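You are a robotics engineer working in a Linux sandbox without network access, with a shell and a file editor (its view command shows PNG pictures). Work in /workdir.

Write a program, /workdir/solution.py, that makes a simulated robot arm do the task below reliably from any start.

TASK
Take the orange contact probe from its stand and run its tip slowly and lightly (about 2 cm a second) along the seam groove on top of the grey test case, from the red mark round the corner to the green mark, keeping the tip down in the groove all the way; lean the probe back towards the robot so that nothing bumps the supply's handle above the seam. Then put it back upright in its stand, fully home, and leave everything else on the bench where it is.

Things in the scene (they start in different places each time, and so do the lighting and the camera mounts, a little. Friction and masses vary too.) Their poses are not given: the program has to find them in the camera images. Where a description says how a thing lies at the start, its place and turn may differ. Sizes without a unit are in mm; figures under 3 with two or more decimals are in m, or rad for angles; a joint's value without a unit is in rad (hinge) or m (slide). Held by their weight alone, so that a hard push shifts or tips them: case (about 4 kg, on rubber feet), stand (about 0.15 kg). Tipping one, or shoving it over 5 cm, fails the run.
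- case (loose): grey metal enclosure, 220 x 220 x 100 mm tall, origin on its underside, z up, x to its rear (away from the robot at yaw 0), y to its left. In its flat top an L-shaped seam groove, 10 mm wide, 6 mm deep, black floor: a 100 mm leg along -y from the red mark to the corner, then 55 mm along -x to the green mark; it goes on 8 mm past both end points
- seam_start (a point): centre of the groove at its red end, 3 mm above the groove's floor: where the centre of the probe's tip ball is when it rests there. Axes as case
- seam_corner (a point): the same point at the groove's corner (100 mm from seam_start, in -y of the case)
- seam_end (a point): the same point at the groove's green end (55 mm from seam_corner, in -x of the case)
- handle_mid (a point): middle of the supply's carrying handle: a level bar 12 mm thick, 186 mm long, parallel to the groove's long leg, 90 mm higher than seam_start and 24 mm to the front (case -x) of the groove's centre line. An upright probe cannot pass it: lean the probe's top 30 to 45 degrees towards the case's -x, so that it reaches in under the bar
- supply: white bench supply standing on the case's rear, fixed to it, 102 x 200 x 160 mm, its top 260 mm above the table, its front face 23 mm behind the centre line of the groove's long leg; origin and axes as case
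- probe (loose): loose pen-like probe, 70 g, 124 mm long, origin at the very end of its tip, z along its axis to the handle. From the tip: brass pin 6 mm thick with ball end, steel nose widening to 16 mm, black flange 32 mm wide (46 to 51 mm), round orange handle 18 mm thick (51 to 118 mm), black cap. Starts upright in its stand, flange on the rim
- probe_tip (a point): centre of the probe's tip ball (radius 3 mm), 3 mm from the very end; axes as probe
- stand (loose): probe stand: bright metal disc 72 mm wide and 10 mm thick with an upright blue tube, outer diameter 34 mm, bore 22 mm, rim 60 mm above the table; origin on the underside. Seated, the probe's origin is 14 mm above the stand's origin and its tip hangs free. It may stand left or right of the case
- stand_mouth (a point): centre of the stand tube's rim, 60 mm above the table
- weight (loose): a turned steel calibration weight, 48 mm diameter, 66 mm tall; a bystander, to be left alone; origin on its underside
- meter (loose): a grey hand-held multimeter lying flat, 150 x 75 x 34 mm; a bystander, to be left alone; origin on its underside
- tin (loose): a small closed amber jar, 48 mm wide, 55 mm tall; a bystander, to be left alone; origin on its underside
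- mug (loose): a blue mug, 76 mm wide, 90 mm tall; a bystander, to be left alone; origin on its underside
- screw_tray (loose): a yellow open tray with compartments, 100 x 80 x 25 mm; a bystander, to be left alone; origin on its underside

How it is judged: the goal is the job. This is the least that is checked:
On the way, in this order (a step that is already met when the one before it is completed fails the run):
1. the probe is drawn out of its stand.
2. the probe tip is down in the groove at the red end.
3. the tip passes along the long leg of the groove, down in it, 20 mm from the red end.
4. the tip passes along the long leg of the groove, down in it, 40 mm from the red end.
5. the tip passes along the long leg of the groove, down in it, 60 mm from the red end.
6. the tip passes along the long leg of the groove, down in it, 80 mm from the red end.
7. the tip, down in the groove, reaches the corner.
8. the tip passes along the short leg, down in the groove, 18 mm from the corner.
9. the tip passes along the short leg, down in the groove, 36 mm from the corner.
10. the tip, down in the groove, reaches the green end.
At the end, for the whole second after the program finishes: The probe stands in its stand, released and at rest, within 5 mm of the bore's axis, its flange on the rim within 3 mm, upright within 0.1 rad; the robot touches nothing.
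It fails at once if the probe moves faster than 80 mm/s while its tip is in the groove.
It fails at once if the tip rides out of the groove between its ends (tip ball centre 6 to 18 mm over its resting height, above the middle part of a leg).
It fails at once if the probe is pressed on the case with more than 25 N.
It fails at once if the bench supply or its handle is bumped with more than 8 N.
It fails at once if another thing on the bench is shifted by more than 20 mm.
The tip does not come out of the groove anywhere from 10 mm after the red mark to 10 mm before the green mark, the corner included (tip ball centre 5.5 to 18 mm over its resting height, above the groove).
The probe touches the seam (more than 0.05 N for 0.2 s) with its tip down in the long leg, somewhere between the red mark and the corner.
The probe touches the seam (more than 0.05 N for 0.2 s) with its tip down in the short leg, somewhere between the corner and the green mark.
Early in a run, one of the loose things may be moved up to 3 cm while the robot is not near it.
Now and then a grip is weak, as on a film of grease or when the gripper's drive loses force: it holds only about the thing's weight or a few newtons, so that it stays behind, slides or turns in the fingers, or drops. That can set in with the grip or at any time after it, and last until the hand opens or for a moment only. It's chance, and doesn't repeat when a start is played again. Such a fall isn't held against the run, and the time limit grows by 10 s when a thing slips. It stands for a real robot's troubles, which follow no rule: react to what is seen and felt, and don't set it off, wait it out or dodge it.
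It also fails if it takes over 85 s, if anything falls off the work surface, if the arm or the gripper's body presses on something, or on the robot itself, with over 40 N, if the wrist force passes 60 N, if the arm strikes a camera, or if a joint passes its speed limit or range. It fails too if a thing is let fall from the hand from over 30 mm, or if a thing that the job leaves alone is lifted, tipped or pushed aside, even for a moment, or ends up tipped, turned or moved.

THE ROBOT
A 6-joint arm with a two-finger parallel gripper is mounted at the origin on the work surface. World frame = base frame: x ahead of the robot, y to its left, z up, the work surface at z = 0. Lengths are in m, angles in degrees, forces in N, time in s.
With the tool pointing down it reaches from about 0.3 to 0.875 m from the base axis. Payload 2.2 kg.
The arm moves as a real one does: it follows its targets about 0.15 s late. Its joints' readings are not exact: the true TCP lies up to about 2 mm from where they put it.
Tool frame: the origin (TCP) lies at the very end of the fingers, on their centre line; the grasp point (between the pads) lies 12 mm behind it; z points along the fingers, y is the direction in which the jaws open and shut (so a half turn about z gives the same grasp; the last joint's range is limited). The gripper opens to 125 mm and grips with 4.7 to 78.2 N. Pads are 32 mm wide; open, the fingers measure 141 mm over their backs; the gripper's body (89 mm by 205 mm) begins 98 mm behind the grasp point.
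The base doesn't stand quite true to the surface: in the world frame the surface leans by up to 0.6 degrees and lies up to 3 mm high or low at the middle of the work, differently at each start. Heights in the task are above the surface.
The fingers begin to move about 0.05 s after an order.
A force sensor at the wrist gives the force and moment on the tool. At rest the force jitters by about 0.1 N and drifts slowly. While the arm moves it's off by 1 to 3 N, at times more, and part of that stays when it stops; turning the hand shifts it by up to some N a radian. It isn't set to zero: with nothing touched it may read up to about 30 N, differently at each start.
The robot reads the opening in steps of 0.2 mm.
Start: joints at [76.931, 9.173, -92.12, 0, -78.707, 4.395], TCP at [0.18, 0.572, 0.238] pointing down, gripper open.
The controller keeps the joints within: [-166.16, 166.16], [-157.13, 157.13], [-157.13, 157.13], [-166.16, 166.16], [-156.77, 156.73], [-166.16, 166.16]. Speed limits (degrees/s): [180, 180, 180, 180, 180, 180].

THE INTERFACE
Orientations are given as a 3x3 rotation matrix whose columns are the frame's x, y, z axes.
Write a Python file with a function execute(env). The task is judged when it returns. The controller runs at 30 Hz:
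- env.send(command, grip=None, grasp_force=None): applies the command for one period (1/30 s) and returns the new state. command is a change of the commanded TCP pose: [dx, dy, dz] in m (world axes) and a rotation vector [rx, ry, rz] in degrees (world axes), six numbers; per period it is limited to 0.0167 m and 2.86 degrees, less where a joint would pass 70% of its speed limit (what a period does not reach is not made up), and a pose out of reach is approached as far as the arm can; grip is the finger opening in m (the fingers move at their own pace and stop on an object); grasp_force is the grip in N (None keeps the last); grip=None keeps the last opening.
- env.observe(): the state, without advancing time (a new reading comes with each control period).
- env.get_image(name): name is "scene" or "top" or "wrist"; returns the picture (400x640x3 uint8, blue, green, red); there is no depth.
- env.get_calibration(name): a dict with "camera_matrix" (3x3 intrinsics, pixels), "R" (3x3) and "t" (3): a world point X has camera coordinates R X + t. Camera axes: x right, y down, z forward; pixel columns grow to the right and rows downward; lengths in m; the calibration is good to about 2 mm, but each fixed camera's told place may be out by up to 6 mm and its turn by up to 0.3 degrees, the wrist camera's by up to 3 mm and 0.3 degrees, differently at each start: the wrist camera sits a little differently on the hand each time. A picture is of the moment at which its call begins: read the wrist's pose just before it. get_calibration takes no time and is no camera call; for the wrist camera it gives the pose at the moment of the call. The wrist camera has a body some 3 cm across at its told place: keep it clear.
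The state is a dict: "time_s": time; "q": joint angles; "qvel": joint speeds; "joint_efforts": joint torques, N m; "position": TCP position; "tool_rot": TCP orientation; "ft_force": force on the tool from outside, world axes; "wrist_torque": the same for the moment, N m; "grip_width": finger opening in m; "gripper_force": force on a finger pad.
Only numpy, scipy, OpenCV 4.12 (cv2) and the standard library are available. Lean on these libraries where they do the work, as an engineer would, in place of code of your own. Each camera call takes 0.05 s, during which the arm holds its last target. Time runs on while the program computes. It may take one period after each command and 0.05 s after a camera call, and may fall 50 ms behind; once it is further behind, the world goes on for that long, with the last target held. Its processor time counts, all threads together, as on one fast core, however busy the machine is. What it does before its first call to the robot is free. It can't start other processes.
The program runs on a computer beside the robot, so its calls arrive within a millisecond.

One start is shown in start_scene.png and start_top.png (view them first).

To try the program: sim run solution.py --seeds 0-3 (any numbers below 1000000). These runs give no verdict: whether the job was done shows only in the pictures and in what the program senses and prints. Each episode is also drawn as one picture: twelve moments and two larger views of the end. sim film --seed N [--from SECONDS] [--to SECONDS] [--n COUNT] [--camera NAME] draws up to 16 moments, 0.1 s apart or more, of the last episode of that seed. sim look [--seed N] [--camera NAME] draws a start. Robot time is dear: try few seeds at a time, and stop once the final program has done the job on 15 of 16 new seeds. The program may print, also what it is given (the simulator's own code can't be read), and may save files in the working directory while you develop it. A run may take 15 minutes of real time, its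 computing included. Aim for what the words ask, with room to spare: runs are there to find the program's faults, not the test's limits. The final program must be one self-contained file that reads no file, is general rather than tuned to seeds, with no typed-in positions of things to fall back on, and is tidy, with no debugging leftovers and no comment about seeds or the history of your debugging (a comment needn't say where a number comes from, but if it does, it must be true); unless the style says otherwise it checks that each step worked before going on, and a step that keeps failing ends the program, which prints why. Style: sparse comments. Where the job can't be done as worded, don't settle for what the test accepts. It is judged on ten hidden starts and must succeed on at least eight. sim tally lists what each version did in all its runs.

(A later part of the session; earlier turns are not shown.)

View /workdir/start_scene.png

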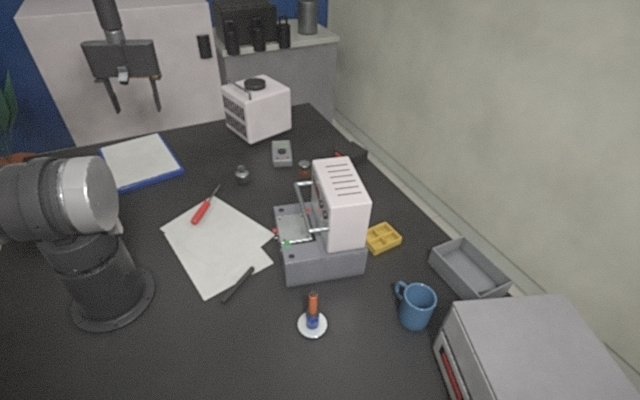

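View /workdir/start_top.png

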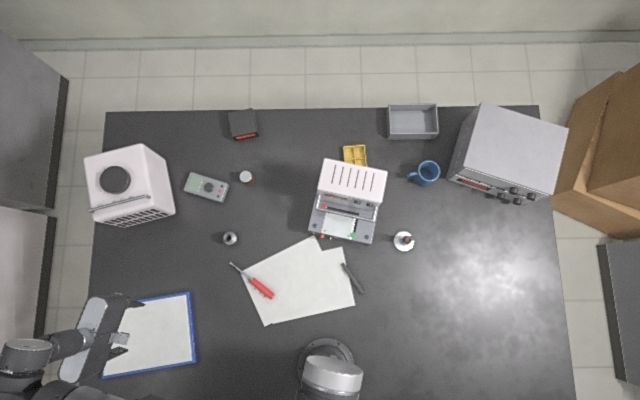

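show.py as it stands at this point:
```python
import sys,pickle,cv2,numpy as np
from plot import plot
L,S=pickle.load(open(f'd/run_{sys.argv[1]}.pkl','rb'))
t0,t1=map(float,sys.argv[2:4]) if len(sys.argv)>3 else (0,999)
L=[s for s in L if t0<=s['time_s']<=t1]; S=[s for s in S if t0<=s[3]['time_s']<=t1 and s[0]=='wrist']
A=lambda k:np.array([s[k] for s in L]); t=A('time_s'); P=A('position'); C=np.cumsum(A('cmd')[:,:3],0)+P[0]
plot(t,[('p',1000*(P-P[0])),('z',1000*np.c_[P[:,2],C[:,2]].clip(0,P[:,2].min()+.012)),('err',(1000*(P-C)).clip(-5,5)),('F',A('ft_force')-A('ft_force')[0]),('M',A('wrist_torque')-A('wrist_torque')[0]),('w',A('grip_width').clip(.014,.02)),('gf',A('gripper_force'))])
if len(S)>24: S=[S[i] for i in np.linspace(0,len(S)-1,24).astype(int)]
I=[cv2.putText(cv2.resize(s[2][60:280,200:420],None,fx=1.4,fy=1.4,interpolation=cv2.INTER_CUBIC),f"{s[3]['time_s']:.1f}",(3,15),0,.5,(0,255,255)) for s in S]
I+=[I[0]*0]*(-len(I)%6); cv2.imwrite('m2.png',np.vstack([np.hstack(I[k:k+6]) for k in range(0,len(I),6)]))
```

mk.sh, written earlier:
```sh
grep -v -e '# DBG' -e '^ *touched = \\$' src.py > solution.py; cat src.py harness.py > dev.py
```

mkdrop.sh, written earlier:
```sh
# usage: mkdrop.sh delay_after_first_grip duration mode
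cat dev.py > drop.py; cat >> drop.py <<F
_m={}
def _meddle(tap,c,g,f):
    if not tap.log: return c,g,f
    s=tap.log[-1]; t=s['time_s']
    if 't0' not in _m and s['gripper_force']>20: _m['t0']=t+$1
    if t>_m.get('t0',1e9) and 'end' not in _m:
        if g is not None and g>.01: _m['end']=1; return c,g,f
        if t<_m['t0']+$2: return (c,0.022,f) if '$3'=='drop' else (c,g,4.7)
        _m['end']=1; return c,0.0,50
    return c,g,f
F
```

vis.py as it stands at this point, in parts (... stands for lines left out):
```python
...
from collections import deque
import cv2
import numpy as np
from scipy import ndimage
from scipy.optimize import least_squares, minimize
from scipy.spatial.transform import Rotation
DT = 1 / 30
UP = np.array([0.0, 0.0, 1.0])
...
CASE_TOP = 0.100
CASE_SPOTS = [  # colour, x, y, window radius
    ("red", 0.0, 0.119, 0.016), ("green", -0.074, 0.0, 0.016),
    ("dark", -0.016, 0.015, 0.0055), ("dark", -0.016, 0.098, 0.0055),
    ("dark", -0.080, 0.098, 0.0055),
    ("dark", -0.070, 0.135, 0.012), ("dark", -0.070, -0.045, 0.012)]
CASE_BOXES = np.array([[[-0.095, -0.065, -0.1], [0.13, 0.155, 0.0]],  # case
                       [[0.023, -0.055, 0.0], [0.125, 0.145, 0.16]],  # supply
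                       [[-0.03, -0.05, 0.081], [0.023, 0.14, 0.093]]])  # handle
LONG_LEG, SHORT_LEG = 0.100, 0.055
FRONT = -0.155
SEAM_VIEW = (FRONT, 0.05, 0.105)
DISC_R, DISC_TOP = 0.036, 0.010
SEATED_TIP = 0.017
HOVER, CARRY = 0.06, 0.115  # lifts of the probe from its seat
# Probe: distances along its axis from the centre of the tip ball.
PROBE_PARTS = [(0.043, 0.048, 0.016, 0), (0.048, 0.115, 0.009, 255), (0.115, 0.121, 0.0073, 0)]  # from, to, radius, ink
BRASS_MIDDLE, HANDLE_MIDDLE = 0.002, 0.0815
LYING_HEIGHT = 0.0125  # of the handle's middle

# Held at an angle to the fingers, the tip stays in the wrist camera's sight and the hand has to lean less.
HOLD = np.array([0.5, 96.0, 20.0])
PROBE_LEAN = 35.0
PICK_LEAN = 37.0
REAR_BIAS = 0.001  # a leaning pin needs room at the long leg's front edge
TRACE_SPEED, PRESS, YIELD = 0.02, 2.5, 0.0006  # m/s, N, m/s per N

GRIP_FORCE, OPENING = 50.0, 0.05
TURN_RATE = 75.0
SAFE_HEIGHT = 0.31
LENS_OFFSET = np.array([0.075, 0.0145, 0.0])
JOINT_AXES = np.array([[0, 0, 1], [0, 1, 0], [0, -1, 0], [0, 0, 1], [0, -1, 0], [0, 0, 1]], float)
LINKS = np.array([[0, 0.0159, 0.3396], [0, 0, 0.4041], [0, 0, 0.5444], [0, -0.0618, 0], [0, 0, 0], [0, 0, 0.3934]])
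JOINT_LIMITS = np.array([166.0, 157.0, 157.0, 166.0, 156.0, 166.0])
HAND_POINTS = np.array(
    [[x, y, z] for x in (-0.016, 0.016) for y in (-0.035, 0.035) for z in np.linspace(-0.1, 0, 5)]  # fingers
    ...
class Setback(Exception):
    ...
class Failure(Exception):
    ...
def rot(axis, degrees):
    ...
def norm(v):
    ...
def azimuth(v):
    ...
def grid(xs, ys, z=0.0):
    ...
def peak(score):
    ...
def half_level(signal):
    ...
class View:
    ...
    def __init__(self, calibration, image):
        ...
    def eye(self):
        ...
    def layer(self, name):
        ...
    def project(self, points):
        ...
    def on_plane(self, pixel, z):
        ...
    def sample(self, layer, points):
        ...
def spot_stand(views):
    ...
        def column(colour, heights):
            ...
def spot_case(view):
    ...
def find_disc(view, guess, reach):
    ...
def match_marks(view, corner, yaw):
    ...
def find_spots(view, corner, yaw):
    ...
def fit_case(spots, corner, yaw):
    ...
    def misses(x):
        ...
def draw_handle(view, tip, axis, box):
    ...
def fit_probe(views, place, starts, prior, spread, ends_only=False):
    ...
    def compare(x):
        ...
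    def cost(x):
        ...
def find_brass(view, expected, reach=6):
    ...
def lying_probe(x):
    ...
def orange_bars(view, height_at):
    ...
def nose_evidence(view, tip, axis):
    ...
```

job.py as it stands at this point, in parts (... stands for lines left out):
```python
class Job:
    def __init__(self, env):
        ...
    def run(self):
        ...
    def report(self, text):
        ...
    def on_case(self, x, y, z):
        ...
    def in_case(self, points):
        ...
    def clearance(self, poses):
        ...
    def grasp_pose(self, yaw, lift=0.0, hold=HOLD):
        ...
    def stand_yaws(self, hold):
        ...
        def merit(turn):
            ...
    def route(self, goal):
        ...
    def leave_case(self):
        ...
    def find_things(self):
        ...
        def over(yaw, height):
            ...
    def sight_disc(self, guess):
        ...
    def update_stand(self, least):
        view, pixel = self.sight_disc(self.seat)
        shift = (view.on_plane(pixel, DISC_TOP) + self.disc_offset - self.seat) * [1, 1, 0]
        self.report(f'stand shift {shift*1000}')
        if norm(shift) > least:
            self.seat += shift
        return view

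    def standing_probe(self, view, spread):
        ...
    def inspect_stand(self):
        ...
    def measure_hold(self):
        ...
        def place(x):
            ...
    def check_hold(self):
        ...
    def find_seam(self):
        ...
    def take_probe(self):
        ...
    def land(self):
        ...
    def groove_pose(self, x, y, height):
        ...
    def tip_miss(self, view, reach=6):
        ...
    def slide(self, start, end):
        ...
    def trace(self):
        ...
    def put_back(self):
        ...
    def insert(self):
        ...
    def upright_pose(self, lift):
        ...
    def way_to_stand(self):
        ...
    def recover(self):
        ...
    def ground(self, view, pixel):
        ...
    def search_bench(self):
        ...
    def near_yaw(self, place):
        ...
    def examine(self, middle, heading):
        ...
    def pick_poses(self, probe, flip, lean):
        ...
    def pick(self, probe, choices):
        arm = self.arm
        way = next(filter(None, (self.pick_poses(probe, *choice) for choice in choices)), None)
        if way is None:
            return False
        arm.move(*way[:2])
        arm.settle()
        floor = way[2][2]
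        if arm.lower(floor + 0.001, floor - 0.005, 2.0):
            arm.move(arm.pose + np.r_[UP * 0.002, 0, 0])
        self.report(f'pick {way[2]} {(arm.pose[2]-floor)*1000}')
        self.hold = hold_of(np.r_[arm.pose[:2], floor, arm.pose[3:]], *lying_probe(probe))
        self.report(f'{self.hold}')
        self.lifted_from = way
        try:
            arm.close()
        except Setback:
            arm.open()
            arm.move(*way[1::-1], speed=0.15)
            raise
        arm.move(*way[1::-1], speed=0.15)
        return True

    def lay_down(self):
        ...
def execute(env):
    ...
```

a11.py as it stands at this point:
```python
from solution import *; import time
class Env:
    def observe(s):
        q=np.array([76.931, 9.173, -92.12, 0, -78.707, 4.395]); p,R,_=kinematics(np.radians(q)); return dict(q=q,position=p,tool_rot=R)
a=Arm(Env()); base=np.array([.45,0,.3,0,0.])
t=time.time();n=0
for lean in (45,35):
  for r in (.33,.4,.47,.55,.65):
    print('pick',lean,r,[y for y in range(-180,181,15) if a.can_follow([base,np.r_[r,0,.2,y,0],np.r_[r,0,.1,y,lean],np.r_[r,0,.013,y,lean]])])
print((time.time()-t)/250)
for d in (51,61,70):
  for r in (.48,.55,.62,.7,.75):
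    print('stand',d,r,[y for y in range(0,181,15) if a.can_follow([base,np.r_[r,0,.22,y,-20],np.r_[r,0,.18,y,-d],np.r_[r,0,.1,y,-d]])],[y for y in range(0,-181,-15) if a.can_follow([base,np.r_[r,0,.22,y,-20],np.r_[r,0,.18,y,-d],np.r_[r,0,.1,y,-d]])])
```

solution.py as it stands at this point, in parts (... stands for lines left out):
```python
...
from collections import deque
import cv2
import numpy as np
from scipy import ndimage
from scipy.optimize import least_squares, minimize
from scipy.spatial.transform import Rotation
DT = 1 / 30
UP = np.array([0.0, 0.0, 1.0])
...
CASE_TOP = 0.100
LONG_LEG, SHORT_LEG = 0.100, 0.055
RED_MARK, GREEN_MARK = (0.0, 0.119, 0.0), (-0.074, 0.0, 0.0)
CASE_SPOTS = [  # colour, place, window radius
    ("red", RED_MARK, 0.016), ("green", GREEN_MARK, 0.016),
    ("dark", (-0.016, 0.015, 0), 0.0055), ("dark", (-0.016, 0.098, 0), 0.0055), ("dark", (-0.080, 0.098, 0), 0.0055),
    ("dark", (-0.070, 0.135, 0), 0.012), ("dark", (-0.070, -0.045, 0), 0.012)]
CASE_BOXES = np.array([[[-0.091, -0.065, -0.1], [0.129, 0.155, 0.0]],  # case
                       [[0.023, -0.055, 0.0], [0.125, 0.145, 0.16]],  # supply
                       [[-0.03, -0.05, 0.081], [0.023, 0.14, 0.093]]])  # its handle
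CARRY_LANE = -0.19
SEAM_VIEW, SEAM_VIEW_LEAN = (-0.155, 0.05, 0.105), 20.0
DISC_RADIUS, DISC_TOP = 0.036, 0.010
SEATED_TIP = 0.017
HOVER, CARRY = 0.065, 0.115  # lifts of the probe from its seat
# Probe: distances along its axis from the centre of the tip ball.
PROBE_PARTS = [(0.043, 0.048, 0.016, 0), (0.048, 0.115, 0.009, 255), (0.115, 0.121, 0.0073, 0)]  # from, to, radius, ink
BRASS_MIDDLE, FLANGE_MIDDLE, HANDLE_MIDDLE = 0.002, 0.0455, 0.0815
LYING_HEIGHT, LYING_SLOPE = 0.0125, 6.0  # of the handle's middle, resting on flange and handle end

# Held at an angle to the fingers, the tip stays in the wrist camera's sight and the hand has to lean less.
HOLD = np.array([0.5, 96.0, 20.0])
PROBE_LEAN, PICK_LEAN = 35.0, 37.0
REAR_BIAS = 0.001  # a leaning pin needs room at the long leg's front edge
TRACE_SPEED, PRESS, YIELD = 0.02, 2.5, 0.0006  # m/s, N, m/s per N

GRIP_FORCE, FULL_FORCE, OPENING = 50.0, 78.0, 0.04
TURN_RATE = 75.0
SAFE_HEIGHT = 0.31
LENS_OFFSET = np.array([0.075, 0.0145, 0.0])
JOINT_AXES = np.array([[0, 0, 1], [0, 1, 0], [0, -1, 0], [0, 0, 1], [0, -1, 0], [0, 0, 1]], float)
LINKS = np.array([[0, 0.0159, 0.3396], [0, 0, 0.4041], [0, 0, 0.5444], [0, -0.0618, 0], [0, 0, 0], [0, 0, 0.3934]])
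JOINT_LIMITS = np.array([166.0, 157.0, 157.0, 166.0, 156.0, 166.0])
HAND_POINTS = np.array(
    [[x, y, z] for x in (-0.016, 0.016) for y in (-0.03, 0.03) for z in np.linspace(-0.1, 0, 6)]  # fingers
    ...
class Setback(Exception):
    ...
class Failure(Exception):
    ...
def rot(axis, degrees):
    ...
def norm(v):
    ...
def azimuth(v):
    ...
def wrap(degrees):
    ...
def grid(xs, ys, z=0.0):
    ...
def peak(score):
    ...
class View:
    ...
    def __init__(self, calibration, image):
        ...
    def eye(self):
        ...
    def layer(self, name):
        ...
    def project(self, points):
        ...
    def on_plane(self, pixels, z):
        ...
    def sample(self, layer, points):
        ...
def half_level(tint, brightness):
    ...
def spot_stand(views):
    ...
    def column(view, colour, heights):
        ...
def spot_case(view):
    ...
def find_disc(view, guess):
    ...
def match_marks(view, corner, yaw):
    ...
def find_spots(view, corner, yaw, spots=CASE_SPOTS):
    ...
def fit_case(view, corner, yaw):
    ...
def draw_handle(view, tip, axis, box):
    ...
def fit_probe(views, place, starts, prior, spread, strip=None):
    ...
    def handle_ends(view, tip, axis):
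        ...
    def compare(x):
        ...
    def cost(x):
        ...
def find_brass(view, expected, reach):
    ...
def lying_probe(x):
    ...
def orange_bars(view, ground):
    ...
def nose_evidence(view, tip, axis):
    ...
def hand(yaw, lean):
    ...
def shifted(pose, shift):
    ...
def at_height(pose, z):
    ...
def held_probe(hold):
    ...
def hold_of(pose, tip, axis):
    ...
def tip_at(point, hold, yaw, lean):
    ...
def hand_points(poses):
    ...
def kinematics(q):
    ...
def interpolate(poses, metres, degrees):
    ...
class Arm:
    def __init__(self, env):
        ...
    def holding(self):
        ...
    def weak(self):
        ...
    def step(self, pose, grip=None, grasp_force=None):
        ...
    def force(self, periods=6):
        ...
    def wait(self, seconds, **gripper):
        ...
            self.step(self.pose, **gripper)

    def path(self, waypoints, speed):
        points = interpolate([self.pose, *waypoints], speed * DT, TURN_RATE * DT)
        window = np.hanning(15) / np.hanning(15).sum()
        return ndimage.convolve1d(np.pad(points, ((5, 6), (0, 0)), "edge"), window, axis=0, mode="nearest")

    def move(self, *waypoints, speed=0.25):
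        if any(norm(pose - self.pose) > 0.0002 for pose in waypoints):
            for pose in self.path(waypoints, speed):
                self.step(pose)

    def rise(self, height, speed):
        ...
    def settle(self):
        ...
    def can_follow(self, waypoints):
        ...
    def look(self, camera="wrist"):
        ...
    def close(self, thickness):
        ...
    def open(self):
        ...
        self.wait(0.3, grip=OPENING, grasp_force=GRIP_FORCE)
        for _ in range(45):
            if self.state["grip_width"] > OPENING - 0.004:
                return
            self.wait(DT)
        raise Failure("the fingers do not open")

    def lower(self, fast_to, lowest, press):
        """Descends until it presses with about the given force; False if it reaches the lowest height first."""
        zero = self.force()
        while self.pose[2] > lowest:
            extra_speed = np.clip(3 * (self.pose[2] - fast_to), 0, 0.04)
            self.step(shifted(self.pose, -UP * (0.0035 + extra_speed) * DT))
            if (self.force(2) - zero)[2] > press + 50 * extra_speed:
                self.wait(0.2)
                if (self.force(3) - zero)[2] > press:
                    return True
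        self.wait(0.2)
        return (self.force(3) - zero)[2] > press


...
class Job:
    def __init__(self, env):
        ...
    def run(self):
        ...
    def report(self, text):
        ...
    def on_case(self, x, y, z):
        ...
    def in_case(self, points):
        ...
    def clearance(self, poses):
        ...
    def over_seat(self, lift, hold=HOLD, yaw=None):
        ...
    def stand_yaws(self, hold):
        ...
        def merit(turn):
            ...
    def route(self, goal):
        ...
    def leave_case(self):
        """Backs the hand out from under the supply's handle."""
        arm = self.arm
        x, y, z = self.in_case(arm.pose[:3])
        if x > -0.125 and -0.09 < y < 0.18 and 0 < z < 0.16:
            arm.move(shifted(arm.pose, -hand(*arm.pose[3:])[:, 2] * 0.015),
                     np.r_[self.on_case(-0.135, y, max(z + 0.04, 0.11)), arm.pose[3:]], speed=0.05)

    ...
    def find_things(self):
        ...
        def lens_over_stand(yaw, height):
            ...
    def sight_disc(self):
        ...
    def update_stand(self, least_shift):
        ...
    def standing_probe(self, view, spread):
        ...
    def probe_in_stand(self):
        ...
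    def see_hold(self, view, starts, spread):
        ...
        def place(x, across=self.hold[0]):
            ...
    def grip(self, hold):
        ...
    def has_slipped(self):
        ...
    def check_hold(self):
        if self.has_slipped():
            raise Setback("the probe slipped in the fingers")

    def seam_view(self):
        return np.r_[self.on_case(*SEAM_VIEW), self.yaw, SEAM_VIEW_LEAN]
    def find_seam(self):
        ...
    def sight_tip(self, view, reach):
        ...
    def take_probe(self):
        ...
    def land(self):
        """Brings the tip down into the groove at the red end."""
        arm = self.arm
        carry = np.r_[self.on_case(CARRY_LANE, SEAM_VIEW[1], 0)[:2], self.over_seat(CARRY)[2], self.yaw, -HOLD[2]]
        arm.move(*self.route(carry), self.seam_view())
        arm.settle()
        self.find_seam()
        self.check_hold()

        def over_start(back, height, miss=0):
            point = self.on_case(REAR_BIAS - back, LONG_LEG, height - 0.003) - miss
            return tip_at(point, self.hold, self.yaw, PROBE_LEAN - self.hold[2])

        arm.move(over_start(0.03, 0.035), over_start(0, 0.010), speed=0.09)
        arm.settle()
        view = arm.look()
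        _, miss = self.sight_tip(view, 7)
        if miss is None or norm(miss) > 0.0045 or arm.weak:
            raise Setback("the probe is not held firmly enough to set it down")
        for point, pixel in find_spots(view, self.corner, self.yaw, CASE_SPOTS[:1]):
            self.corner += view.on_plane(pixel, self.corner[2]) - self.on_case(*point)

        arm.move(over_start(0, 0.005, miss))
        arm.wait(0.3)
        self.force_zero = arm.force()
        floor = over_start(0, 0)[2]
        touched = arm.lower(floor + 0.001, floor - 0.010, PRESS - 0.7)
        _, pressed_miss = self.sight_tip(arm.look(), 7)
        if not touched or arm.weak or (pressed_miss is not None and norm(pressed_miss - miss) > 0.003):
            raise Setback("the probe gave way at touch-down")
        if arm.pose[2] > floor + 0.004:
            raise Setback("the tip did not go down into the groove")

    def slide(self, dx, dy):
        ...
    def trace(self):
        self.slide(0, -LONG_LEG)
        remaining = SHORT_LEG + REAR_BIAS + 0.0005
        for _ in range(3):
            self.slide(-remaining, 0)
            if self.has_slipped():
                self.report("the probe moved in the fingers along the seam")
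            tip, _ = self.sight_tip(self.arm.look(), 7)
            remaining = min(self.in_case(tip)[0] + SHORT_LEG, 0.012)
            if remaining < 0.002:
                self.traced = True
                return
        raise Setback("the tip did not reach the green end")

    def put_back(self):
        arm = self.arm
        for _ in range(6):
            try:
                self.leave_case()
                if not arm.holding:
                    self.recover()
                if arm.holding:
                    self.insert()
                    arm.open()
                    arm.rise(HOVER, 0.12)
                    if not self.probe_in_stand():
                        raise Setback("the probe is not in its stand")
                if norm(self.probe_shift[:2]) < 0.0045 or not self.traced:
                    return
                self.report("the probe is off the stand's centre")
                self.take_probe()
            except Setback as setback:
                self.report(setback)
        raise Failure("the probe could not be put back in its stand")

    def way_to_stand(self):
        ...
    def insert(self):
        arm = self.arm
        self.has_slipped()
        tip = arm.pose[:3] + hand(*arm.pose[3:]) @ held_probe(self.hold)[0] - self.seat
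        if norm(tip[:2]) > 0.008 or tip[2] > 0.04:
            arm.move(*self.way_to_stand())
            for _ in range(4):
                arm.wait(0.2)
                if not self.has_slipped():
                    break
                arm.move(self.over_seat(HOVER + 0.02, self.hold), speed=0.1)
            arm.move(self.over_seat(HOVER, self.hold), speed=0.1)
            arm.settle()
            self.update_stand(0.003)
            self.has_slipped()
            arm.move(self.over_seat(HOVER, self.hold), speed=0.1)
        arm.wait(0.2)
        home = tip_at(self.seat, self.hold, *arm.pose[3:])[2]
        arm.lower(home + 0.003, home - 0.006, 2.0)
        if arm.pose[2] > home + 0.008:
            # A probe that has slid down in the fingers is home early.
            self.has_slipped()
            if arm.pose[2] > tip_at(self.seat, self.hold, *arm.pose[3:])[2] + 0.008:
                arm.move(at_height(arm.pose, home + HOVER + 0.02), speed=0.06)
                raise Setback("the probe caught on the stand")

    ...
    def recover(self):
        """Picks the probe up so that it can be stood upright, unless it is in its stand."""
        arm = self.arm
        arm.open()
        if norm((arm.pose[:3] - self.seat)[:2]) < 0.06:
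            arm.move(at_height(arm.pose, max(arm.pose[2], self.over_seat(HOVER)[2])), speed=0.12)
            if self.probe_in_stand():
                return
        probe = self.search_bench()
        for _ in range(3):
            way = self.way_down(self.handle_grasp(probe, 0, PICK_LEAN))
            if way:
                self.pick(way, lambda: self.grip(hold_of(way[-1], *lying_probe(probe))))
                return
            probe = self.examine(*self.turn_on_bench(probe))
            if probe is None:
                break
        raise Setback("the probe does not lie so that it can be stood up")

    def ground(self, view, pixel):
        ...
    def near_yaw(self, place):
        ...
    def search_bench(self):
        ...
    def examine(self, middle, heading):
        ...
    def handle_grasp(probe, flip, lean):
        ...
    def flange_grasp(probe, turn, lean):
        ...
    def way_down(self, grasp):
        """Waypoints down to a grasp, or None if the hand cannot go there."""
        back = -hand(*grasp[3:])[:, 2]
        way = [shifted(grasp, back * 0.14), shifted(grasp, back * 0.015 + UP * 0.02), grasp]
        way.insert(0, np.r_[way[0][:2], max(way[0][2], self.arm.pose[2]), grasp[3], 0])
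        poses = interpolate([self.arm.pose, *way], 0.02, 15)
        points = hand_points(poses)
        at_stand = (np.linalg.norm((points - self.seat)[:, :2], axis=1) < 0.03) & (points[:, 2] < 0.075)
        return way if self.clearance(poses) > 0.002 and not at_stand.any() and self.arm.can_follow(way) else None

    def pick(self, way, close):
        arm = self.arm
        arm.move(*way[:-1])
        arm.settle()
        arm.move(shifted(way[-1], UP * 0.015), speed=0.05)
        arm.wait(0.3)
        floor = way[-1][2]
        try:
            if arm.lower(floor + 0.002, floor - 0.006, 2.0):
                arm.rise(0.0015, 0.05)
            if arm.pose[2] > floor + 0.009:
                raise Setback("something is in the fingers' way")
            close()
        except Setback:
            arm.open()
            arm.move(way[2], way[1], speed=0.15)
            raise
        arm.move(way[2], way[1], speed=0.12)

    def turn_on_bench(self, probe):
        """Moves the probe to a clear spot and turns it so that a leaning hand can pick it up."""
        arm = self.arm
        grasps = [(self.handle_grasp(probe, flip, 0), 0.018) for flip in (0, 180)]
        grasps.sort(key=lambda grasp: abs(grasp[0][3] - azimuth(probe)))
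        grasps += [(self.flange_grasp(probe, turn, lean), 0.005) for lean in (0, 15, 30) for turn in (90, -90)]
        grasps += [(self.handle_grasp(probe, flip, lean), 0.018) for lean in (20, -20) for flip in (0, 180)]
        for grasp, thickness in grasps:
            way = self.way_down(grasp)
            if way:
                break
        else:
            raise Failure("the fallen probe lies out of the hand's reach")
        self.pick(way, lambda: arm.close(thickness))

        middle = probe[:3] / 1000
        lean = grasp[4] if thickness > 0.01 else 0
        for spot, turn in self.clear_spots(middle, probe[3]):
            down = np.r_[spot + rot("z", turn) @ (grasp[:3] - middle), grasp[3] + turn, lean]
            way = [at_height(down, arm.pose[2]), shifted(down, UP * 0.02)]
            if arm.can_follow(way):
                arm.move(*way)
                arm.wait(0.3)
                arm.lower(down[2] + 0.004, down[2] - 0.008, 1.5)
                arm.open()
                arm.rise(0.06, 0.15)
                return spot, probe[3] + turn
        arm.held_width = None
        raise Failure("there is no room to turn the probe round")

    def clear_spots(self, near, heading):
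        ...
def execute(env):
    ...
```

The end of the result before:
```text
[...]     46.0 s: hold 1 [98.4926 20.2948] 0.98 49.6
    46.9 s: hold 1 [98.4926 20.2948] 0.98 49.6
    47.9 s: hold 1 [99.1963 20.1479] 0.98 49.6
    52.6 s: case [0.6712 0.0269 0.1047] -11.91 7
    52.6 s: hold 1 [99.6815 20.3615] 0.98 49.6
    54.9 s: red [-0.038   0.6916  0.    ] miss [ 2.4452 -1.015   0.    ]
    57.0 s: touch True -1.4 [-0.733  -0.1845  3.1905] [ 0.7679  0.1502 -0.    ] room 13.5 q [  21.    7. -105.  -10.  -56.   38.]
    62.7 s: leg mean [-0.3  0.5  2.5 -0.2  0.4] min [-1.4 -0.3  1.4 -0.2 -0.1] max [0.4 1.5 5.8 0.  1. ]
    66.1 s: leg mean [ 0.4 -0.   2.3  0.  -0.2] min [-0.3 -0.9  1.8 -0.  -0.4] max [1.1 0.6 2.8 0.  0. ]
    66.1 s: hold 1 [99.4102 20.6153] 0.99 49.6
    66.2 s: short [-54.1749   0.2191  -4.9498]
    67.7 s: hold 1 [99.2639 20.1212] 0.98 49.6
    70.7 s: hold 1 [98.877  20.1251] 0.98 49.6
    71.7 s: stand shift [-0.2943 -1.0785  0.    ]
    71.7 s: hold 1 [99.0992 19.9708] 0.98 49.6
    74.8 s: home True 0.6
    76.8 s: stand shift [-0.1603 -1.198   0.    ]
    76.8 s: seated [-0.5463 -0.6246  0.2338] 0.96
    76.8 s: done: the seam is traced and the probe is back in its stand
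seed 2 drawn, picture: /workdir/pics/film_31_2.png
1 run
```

```bash
cd /workdir; sim film --seed 2 --from 16 --to 45 --n 16
```

```text
picture: /workdir/pics/part_0_2.png
```

View /workdir/pics/part_0_2.png

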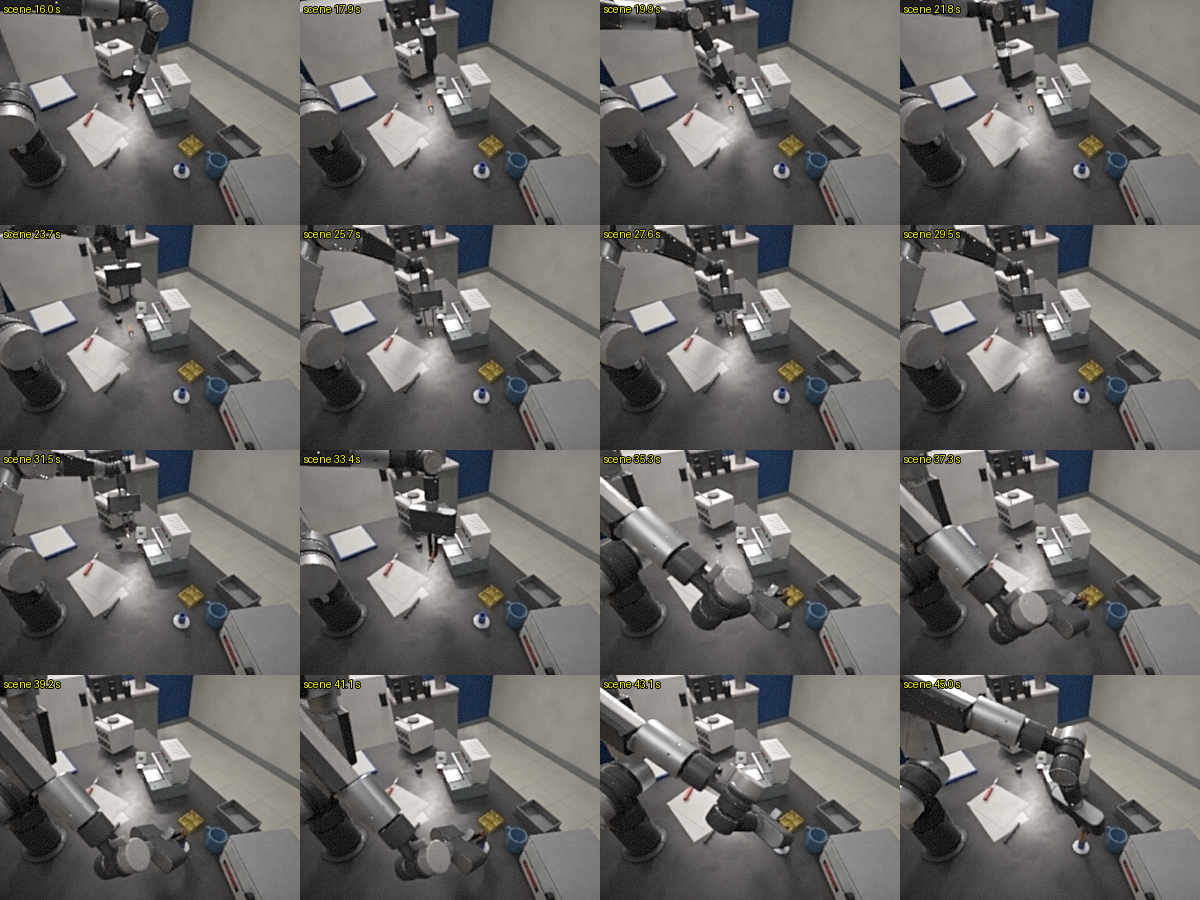

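```bash
cd /workdir; python3 - <<'E'
s=open('src.py').read()
def R(a,b,n=1):
    global s
    assert s.count(a)>=1,a
    s=s.replace(a,b)
R("TURN_RATE = 75.0","TURN_RATE = 82.0")
R("PROBE_LEAN, PICK_LEAN = 35.0, 37.0","PROBE_LEAN = 35.0\nPICK_LEANS = (37, 47, 27)")
R("def move(self, *waypoints, speed=0.25)","def move(self, *waypoints, speed=0.3)")
R("def lower(self, fast_to, lowest, press):","def lower(self, fast_to, lowest, press, creep=0.006):")
R("np.clip(3 * (self.pose[2] - fast_to), 0, 0.04)","np.clip(4 * (self.pose[2] - fast_to), 0, 0.04)")
R("(0.0035 + extra_speed)","(creep + extra_speed)")
R("floor - 0.010, PRESS - 0.7)","floor - 0.010, PRESS - 0.7, creep=0.0035)")
R('''        if self.has_slipped():
            raise Setback("the probe slipped in the fingers")
''','''        if self.has_slipped():
            raise Setback("the probe slipped in the fingers")
        if self.arm.weak:
            raise Setback("the grip has lost its force")
''')
R('''            way = self.way_down(self.handle_grasp(probe, 0, PICK_LEAN))
''','''            way = next(filter(None, (self.way_down(self.handle_grasp(probe, 0, lean)) for lean in PICK_LEANS)), None)
''')
R("shifted(grasp, back * 0.015 + UP * 0.02), grasp]","shifted(grasp, UP * 0.018), grasp]")
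R('''        arm.move(shifted(way[-1], UP * 0.015), speed=0.05)
        arm.wait(0.3)
''','')
R("arm.move(way[2], way[1], speed=0.12)","arm.move(way[2], way[1], speed=0.18)")
R("arm.rise(HOVER, 0.12)","arm.rise(HOVER, 0.15)")
R('''self.on_case(-0.135, y, max(z + 0.04, 0.11)), arm.pose[3:]], speed=0.05)''','''self.on_case(-0.135, y, max(z + 0.04, 0.11)), arm.pose[3:]], speed=0.05)''')
open('src.py','w').write(s)
E
sh mk.sh; sed -i 's/for lean in (45,35)/for lean in (27,37,47)/; s/(51,61,70)/(69,)/' a11.py; python3 a11.py; sh mkdrop.sh 3.3 0.5 drop; sim run drop.py --seeds 4 | grep -v -e 'hold 1' -e 'stand shift'; sh mkdrop.sh 8.6 0.5 drop; sim run drop.py --seeds 2 | grep -v -e 'hold 1' -e 'stand shift'
```

```text
pick 27 0.33 [-120, -105, -90, -75, 60, 75, 90, 105, 120, 135, 150]
pick 27 0.4 [-135, -120, -105, -90, -75, -60, -45, 30, 45, 60, 75, 90, 105, 120, 135, 150]
pick 27 0.47 [-135, -120, -105, -90, -75, -60, -45, -30, -15, 0, 15, 30, 45, 60, 75, 90, 105, 120, 135, 150]
pick 27 0.55 [-135, -120, -105, -90, -75, -60, -45, -30, -15, 0, 15, 30, 45, 60, 75, 90, 105, 120, 135, 150]
pick 27 0.65 [-135, -120, -105, -90, -75, -60, -45, -30, -15, 0, 15, 30, 45, 60, 75, 90, 105, 120, 135, 150]
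pick 37 0.33 [-120, -105, -90, -75, 60, 75, 90, 105, 120, 135]
pick 37 0.4 [-120, -105, -90, -75, -60, 45, 60, 75, 90, 105, 120, 135]
pick 37 0.47 [-135, -120, -105, -90, -75, -60, -45, 15, 30, 45, 60, 75, 90, 105, 120, 135, 150]
pick 37 0.55 [-135, -120, -105, -90, -75, -60, -45, 15, 30, 45, 60, 75, 90, 105, 120, 135, 150]
pick 37 0.65 [-135, -120, -105, -90, -75, -60, -45, 15, 30, 45, 60, 75, 90, 105, 120, 135, 150]
pick 47 0.33 [-105, -90, -75, -60, 60, 75, 90, 105, 120, 135]
pick 47 0.4 [-120, -105, -90, -75, -60, 60, 75, 90, 105, 120, 135]
pick 47 0.47 [-120, -105, -90, -75, -60, 60, 75, 90, 105, 120, 135]
pick 47 0.55 [-135, -120, -105, -90, -75, -60, 60, 75, 90, 105, 120, 135, 150]
pick 47 0.65 [-150, -135, -120, -105, -90, -75, -60, 60, 75, 90, 105, 120, 135, 150]
0.018998659133911133
stand 69 0.48 [0, 15, 30, 45, 60, 75, 90, 105, 120, 135] [0, -15, -30, -45, -60, -75, -90, -105, -120, -135, -150]
stand 69 0.55 [0, 15, 30, 45, 60, 75, 90, 105, 120, 135] [0, -15, -30, -45, -60, -75, -90, -105, -120, -135, -150]
stand 69 0.62 [45, 60, 75, 90, 105, 120, 135, 150] [-45, -60, -75, -90, -105, -120, -135, -150]
stand 69 0.7 [60, 75, 90, 105, 120, 135] [-75, -90, -105, -120, -135]
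stand 69 0.75 [75, 90, 105, 120, 135] [-75, -90, -105, -120, -135]
seed 4: stopped at 85.00 s: out of time (85.0 s, 0.15 s of it while the program computed)
  peaks (forces smoothed over 0.04 s; joint_speed as a share of its limit): {'wrist_N': 49.14, 'joint_speed': 0.67}
  printed:
    key 34039
    7.7 s: lens [-0.1646 -1.8368]
    9.8 s: seated [0.0062 0.8328 7.1407] 0.95
    15.2 s: the probe left the fingers
    16.5 s: bars [(0.004, array([ 0.4788, -0.2219,  0.0196]), -145), (0.027, array([0.6569, 0.2301, 0.0196]), 120), (0.014, array([ 0.4777, -0.2162,  0.0196]), -146)]
    18.2 s: case [ 0.6496 -0.1283  0.105 ] -11.72 7
    19.1 s: case [ 0.6495 -0.1283  0.1051] -11.75 7
    21.5 s: lying [ 479.2298 -221.8087   19.6407 -144.53      6.    ] [450, 27] [ 477.6328 -222.794    18.9986 -145.5105    9.2124] 0.94
    25.6 s: pick [ 0.4776 -0.2228  0.0085 34.4895  0.    ] -3.1
    34.6 s: lying [ 398.3195 -184.5509   19.6407  245.5054    6.    ] [6, 675] [ 397.5296 -186.348    19.4353  244.775     6.9905] 0.97
    40.9 s: pick [   0.3944   -0.193     0.0186 -115.225    37.    ] -3.9
    50.4 s: home True -5.8
    53.8 s: seated [-1.5186 -1.3168  0.2127] 0.95
    61.8 s: case [ 0.6495 -0.1284  0.1051] -11.75 7
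    64.1 s: red [-0.0004  0.1487 -0.    ] miss [ 2.2526 -0.5044 -0.    ]
    65.9 s: touch True -0.6 [-0.5966  0.1604  3.1389] [0.6699 0.1904 0.    ] room 13.3 q [   5.    1. -111.   -5.  -54.   20.]
    71.6 s: leg mean [-0.   0.6  2.8 -0.1  0.7] min [-0.9 -0.1  1.8 -0.1  0. ] max [0.6 1.9 5.  0.  0.9]
    75.0 s: leg mean [ 0.6  0.   2.4 -0.  -0.2] min [-0.1 -0.5  1.6 -0.  -0.4] max [1.3 0.7 3.4 0.  0. ]
    75.1 s: short [-53.7727   0.3991  -2.8719]
    83.2 s: home True -0.8
seed 4 drawn, picture: /workdir/pics/film_32_4.png
1 run
seed 2: ran (82.08 s, 0.14 s of it while the program computed)
  peaks (forces smoothed over 0.04 s; joint_speed as a share of its limit): {'wrist_N': 7.06, 'joint_speed': 0.69}
  printed:
    key 196244
    7.6 s: lens [ 2.317  -3.4862]
    9.8 s: seated [ 0.0097 -0.5068 -0.0475] 0.97
    17.8 s: case [0.6712 0.0269 0.1047] -11.92 7
    20.2 s: the probe is not held firmly enough to set it down
    20.5 s: the probe left the fingers
    24.2 s: bars [(0.023, array([0.6367, 0.2496, 0.0125]), 178), (0.006, array([0.4848, 0.1747, 0.0125]), 166), (0.013, array([0.4953, 0.1753, 0.0125]), 166), (0.037, array([0.6303, 0.2757, 0.0125]), 80), (0.031, array([0.4866, 0.1827, 0.0125]), 160)]
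    26.6 s: lying [487.47   173.9087  12.4525 166.9865   6.    ] [682, 11] [486.2266 174.5274  15.9125 166.43     5.5789] 0.95
    32.9 s: pick [  0.481    0.1758   0.0127 166.43    27.    ] -4.3
    45.5 s: home True -4.4
    49.1 s: seated [-1.5851 -1.3964  0.0965] 0.97
    57.0 s: case [0.6712 0.027  0.1047] -11.91 7
    59.3 s: red [-0.2545  0.5627 -0.    ] miss [ 1.8356 -0.2939  0.    ]
    61.6 s: touch True -2.0 [-0.6445 -0.3421  3.1857] [0.8294 0.1881 0.    ] room 12.9 q [  21.    7. -105.  -10.  -56.   37.]
    67.2 s: leg mean [ 0.1  0.6  2.4 -0.1  0.2] min [-1.1 -0.3  1.3 -0.1 -0.2] max [0.9 1.2 5.2 0.  0.8]
    70.7 s: leg mean [ 0.6  0.1  2.4 -0.  -0.2] min [-0.1 -0.4  1.7 -0.  -0.4] max [1.3 0.8 3.  0.  0. ]
    70.7 s: short [-54.4073   0.4793  -5.6012]
    78.8 s: home True -0.8
    80.6 s: seated [ 0.0105 -1.2029  0.2495] 0.97
    80.6 s: done: the seam is traced and the probe is back in its stand
seed 2 drawn, picture: /workdir/pics/film_33_2.png
1 run
```

```bash
cd /workdir; python3 show.py 34039 21 54; python3 - <<'E'
import pickle,numpy as np
np.set_printoptions(precision=3,suppress=True,linewidth=200)
L,S=pickle.load(open('d/run_34039.pkl','rb')); F=np.array([s['ft_force'] for s in L]); i=np.argmax(np.linalg.norm(F[5:]-F[:-5],axis=1))+5
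for s in L[i-14:i+20:2]: print(round(s['time_s'],2),s['position'],s['ft_force'],round(s['grip_width'],4),s['q'].round())
E
```

View /workdir/m.png

```text
31.21 [ 0.394 -0.184  0.005] [-24.111  10.122  29.766] 0.0301 [ -19.    2. -127.    0.  -51.  -84.]
31.27 [ 0.391 -0.182  0.005] [-26.918  14.212  38.425] 0.0374 [ -19.    2. -127.    0.  -52.  -84.]
31.34 [ 0.39  -0.182  0.006] [-27.564  14.603  40.021] 0.0392 [ -19.    2. -127.    0.  -52.  -84.]
31.41 [ 0.39  -0.182  0.006] [-27.88   14.897  40.496] 0.0396 [ -19.    2. -127.    0.  -52.  -84.]
31.48 [ 0.39  -0.182  0.006] [-27.801  15.062  40.401] 0.0396 [ -19.    2. -127.    0.  -52.  -84.]
31.54 [ 0.39  -0.182  0.006] [-27.015  14.404  37.609] 0.0398 [ -19.    2. -127.    0.  -52.  -84.]
31.61 [ 0.39  -0.182  0.006] [-24.341  12.182  25.272] 0.0398 [ -19.    2. -127.    0.  -52.  -84.]
31.68 [ 0.394 -0.184  0.006] [-5.87  -1.627 -5.64 ] 0.0398 [ -19.    2. -127.    0.  -51.  -84.]
31.74 [ 0.398 -0.186  0.011] [-6.566 -1.363 -2.602] 0.04 [ -19.    2. -127.   -0.  -51.  -84.]
31.81 [ 0.396 -0.185  0.017] [-9.798 -0.405 -4.145] 0.04 [ -19.    1. -127.   -0.  -52.  -84.]
31.88 [ 0.396 -0.185  0.025] [-8.647  0.666 -4.104] 0.04 [ -19.   -0. -127.    0.  -54.  -84.]
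31.94 [ 0.398 -0.186  0.035] [-8.43  -1.56  -2.753] 0.04 [ -19.   -1. -126.   -0.  -55.  -84.]
32.01 [ 0.399 -0.186  0.045] [-7.16  -0.255 -1.866] 0.04 [ -19.   -2. -126.    0.  -56.  -84.]
32.08 [ 0.4   -0.186  0.053] [-8.617 -0.94  -2.074] 0.04 [ -19.   -3. -126.   -0.  -57.  -84.]
32.14 [ 0.4   -0.186  0.058] [-8.774  0.719 -2.804] 0.04 [ -19.   -3. -126.   -0.  -57.  -84.]
32.21 [ 0.4   -0.186  0.062] [-8.396 -0.386 -1.85 ] 0.04 [ -19.   -3. -125.   -0.  -58.  -84.]
32.27 [ 0.399 -0.186  0.063] [-8.628 -0.521 -2.565] 0.04 [ -19.   -4. -125.    0.  -58.  -84.]
```

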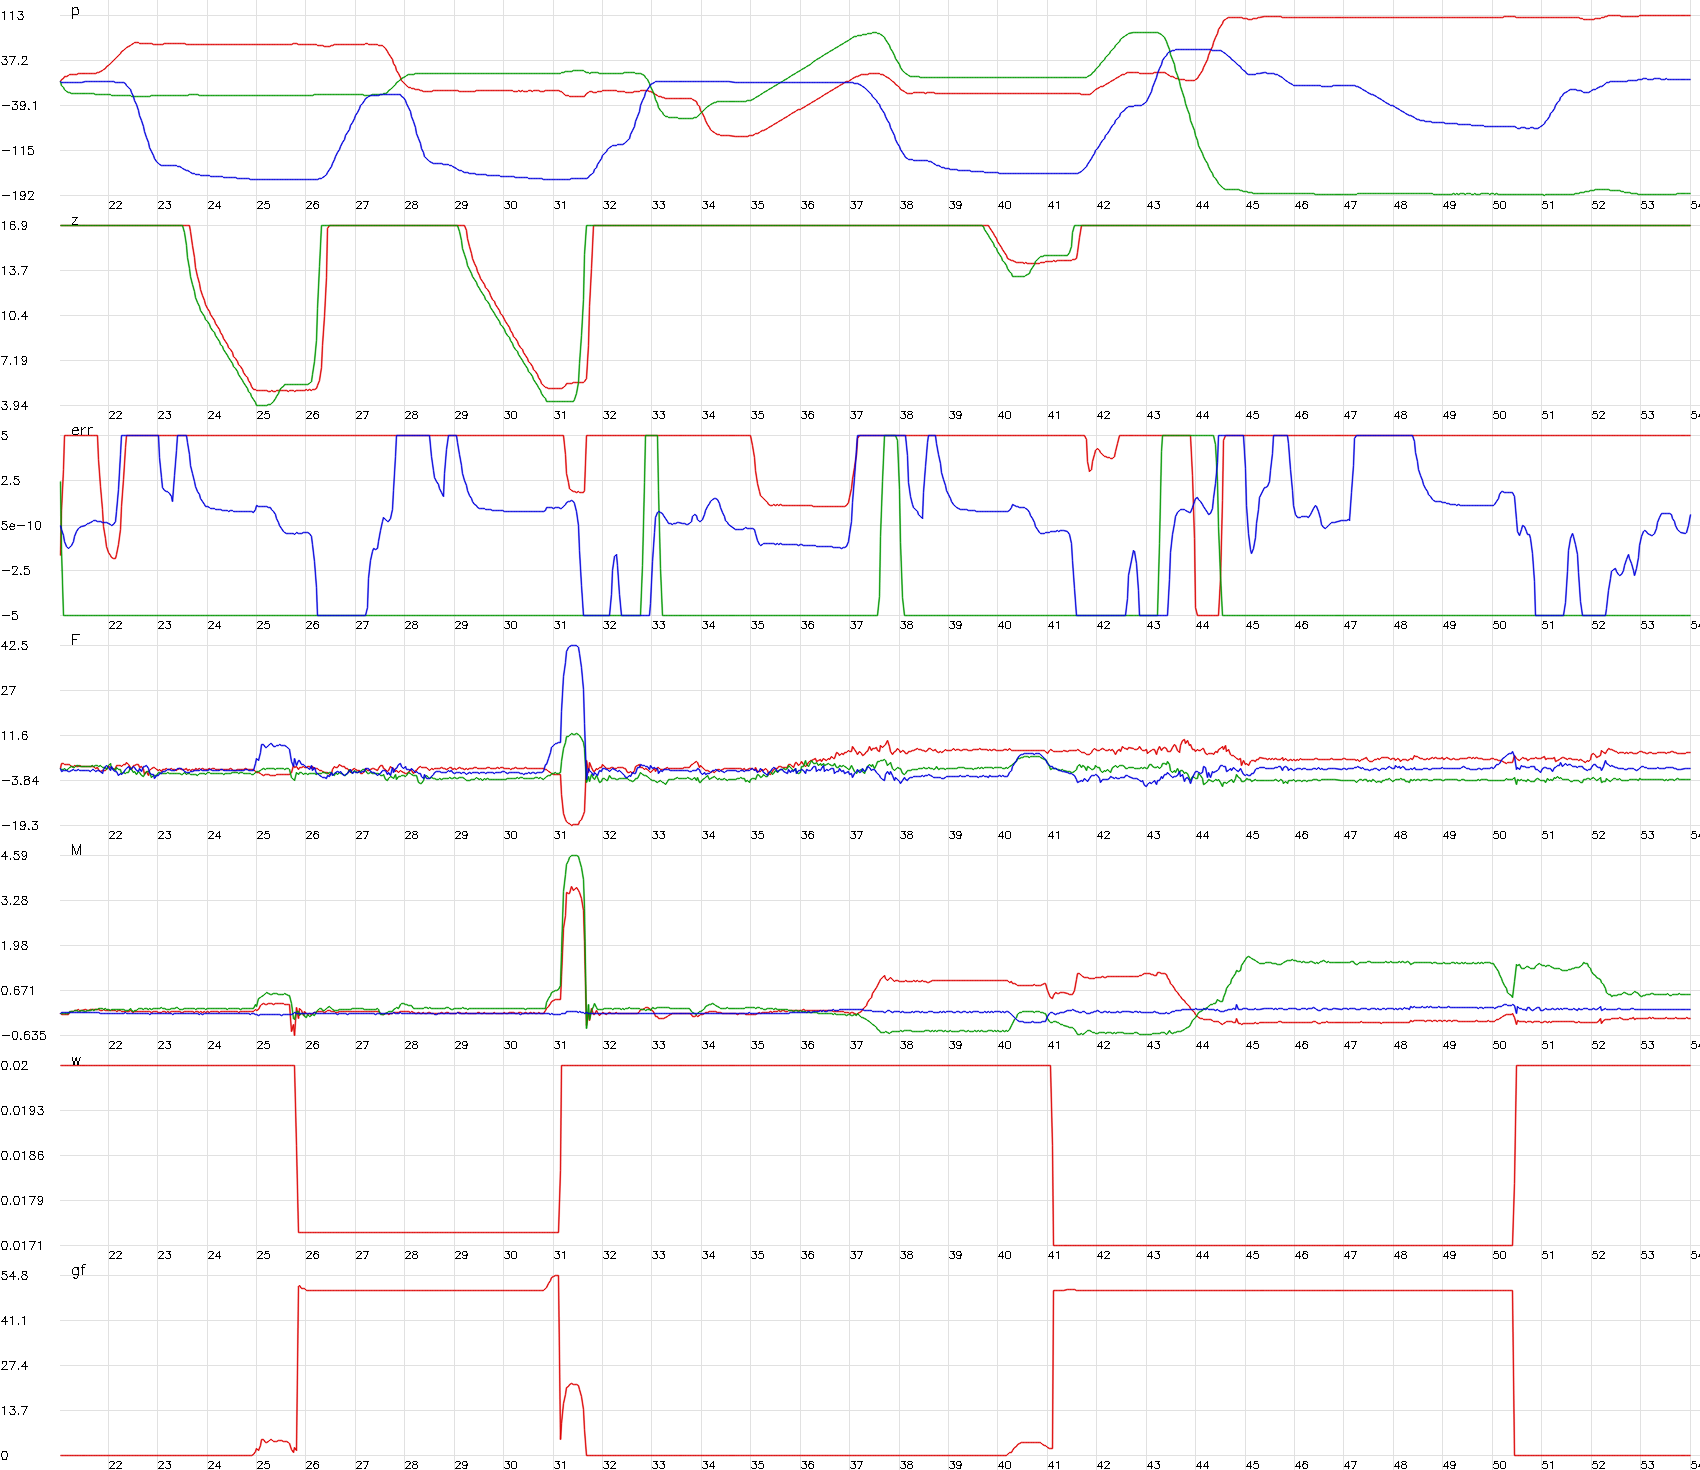

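```bash
cd /workdir; python3 - <<'E'
s=open('src.py').read()
def R(a,b,n=1):
    global s
    assert s.count(a)>=1,a
    s=s.replace(a,b)
R('''            if arm.lower(floor + 0.002, floor - 0.006, 2.0):
                arm.rise(0.0015, 0.05)
''','''            if arm.lower(floor + 0.001, floor - 0.005, 2.0):
                arm.rise(0.003, 0.05)
''')
R('''                arm.lower(down[2] + 0.004, down[2] - 0.008, 1.5)
                arm.open()
''','''                if arm.lower(down[2] + 0.002, down[2] - 0.003, 1.5):
                    arm.rise(0.004, 0.05)
                arm.open()
''')
R("home - 0.006, 2.0)","home - 0.009, 2.0)")
R("PICK_LEANS = (37, 47, 27)","PICK_LEANS = (37, 27)")
R('''        arm.held_width = None
        raise Failure("there is no room''','''        raise Failure("there is no room''')
open('src.py','w').write(s)
E
sh mk.sh; F="grep -v -e hold.1.\[ -e stand.shift -e lens -e drawn"; sh mkdrop.sh 6.6 0.5 drop; sim run drop.py --seeds 8 | $F; sh mkdrop.sh 12.5 30 weak; sim run drop.py --seeds 8| grep -v lens;  sh mkdrop.sh 20.9 0.5 drop; sim run drop.py --seeds 1 | $F
```

```text
seed 8: stopped at 85.00 s: out of time (85.0 s, 0.06 s of it while the program computed)
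  peaks (forces smoothed over 0.04 s; joint_speed as a share of its limit): {'wrist_N': 8.5, 'joint_speed': 0.68}
  printed:
    key 331299
    7.6 s: seated [-0.1367 -0.2267  3.9232] 0.94
    14.7 s: case [0.6639 0.0652 0.1047] 8.15 7
    16.3 s: the probe left the fingers
    19.6 s: bars [(0.026, array([0.6305, 0.2893, 0.0164]), 165), (0.002, array([0.4476, 0.1265, 0.0164]), -178), (0.013, array([0.4497, 0.1236, 0.0164]), -178), (0.031, array([0.455 , 0.1172, 0.0164]), 177)]
    22.7 s: lying [ 450.1659  127.2578   16.4232 -178.1987    6.    ] [146, 8] [ 447.9286  127.1501   15.7161 -177.5848    8.119 ] 0.93
    26.5 s: pick [0.4479 0.1272 0.0052 2.4152 0.    ] -2.0
    35.4 s: lying [308.1553  84.5614  16.4232 105.6275   6.    ] [96, 7] [307.8676  86.6305  16.6019 104.8775   6.1481] 0.93
    41.6 s: pick [  0.306    0.0938   0.0157 104.8775  37.    ] -5.0
    51.4 s: home True -5.8
    54.9 s: seated [-0.081  -2.1356 -0.2354] 0.94
    63.0 s: case [0.6639 0.0652 0.1047] 8.11 7
    65.3 s: red [0.2811 0.8378 0.    ] miss [ 2.4878 -0.0339 -0.    ]
    67.9 s: touch True -3.2 [-0.5241 -0.1379  3.078 ] [0.8144 0.0662 0.    ] room 13.6 q [  21.    1. -111.   -4.  -54.   15.]
    73.6 s: leg mean [-0.1  0.6  2.6 -0.1  0.6] min [-1.2 -0.2  0.9 -0.1  0. ] max [0.5 1.4 4.9 0.  0.9]
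    77.0 s: leg mean [ 0.4  0.   2.5  0.  -0.2] min [-0.5 -0.9  1.4 -0.  -0.3] max [1.3 0.6 3.2 0.  0. ]
    77.0 s: short [-53.475    0.0543  -5.8353]
1 run
seed 8: ran (41.34 s, 0.06 s of it while the program computed)
  peaks (forces smoothed over 0.04 s; joint_speed as a share of its limit): {'wrist_N': 5.4, 'joint_speed': 0.48}
  printed:
    key 331299
    7.6 s: seated [-0.1367 -0.2267  3.9232] 0.94
    9.2 s: hold 1 [91.6022 21.2808] 0.97 49.9
    10.1 s: hold 1 [92.8008 19.8259] 0.98 49.9
    11.1 s: hold 1 [93.8803 19.0178] 0.98 49.9
    14.7 s: case [0.6639 0.0652 0.1047] 8.15 7
    14.7 s: hold 1 [94.2191 19.7746] 0.99 49.9
    17.1 s: red [0.1477 0.8245 0.    ] miss [ 0.4841 -0.0547  0.    ]
    19.4 s: touch True -2.1 [ 0.7948 -0.0985  3.2452] [1.0487 0.0341 0.    ] room 11.6 q [  21.    1. -111.   -4.  -53.   15.]
    25.1 s: leg mean [0.4 0.1 1.2 0.5 0.5] min [-0.7 -0.6 -0.4  0.   0. ] max [1.8 1.4 4.9 0.6 0.8]
    28.5 s: leg mean [ 0.1 -0.2  0.1  0.   0. ] min [-0.3 -0.7 -0.2  0.   0. ] max [0.7 0.2 0.6 0.  0. ]
    28.5 s: hold 1 [94.5205 21.7922] 0.99 4.7
    28.6 s: short [-52.9148   1.3655  -6.3676]
    29.4 s: leg mean [ 0.1 -0.3  0.1  0.   0. ] min [-0.  -0.5 -0.1  0.   0. ] max [ 0.3 -0.   0.3  0.   0. ]
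    29.4 s: hold 1 [94.5553 21.7893] 0.99 4.7
    29.4 s: short [-55.1047   1.3191  -6.361 ]
    31.0 s: hold 1 [94.5553 21.7893] 0.99 4.7
    33.9 s: hold 1 [94.228  22.2091] 0.97 4.7
    34.9 s: stand shift [-0.3732 -1.0877  0.    ]
    35.0 s: hold 1 [94.0473 22.3053] 0.97 4.7
    37.6 s: home True -0.4
    40.0 s: stand shift [ 0.091  -0.8376  0.    ]
    40.0 s: seated [-1.527  -0.8013  0.2109] 0.94
    40.0 s: done: the seam is traced and the probe is back in its stand
seed 8 drawn, picture: /workdir/pics/film_35_8.png
1 run
seed 1: stopped at 85.00 s: out of time (85.0 s, 0.11 s of it while the program computed)
  peaks (forces smoothed over 0.04 s; joint_speed as a share of its limit): {'wrist_N': 4.68, 'joint_speed': 0.66}
  printed:
    key 165290
    10.0 s: seated [0.0317 0.7677 5.5963] 0.95
    18.4 s: case [0.7286 0.0578 0.1038] 12.95 7
    19.3 s: case [0.7287 0.0579 0.1035] 12.97 7
    21.6 s: red [0.1549 0.3546 0.    ] miss [ 1.9898 -0.2112  0.    ]
    23.6 s: touch True -1.3 [-0.8237  0.1659  2.8959] [ 0.816   0.1568 -0.    ] room 13.1 q [  17.    8. -103.   -1.  -54.    5.]
    29.2 s: leg mean [-0.1  0.7  2.6 -0.1  0.4] min [-1.   0.1  1.6 -0.1  0. ] max [0.5 1.5 3.8 0.  0.8]
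    32.7 s: leg mean [ 0.5  0.1  2.3 -0.1 -0.2] min [-0.7 -0.5  0.1 -0.1 -0.4] max [1.  0.8 3.2 0.  0. ]
    32.7 s: hold 297 [127.697  -31.3228] 0.43 0.0
    32.7 s: the probe is not seen in the fingers
    33.0 s: the probe left the fingers
    35.8 s: bars [(0.003, array([0.4973, 0.0045, 0.0181]), -167), (0.021, array([0.4635, 0.0788, 0.0181]), -175), (0.012, array([0.4946, 0.0159, 0.0181]), -167), (0.028, array([0.5003, 0.003 , 0.0181]), -170)]
    38.4 s: lying [ 499.6796    5.0507   18.0963 -166.0753    6.    ] [547, 5] [ 497.6989    4.4472   16.6761 -166.7564    9.5615] 0.94
    42.3 s: pick [ 0.4977  0.0044  0.0062 13.2436  0.    ] -2.0
    50.9 s: lying [ 414.6052 -145.5766   18.0963  249.5339    6.    ] [11, 519] [ 413.9098 -147.1905   19.0815  250.4761    6.2354] 0.95
    56.6 s: pick [   0.4114   -0.1542    0.0182 -109.5239   37.    ] -5.0
    66.0 s: home True -7.8
    69.5 s: seated [-0.5552 -1.3872  0.1727] 0.94
    77.9 s: case [0.7287 0.0579 0.1034] 12.95 7
    80.2 s: red [0.3044 0.4692 0.    ] miss [ 2.636  -0.3016  0.    ]
    82.3 s: touch True -1.4 [-0.6223  0.0824  3.3081] [0.9581 0.1953 0.    ] room 13.7 q [  17.    8. -103.   -1.  -54.    5.]
1 run
```

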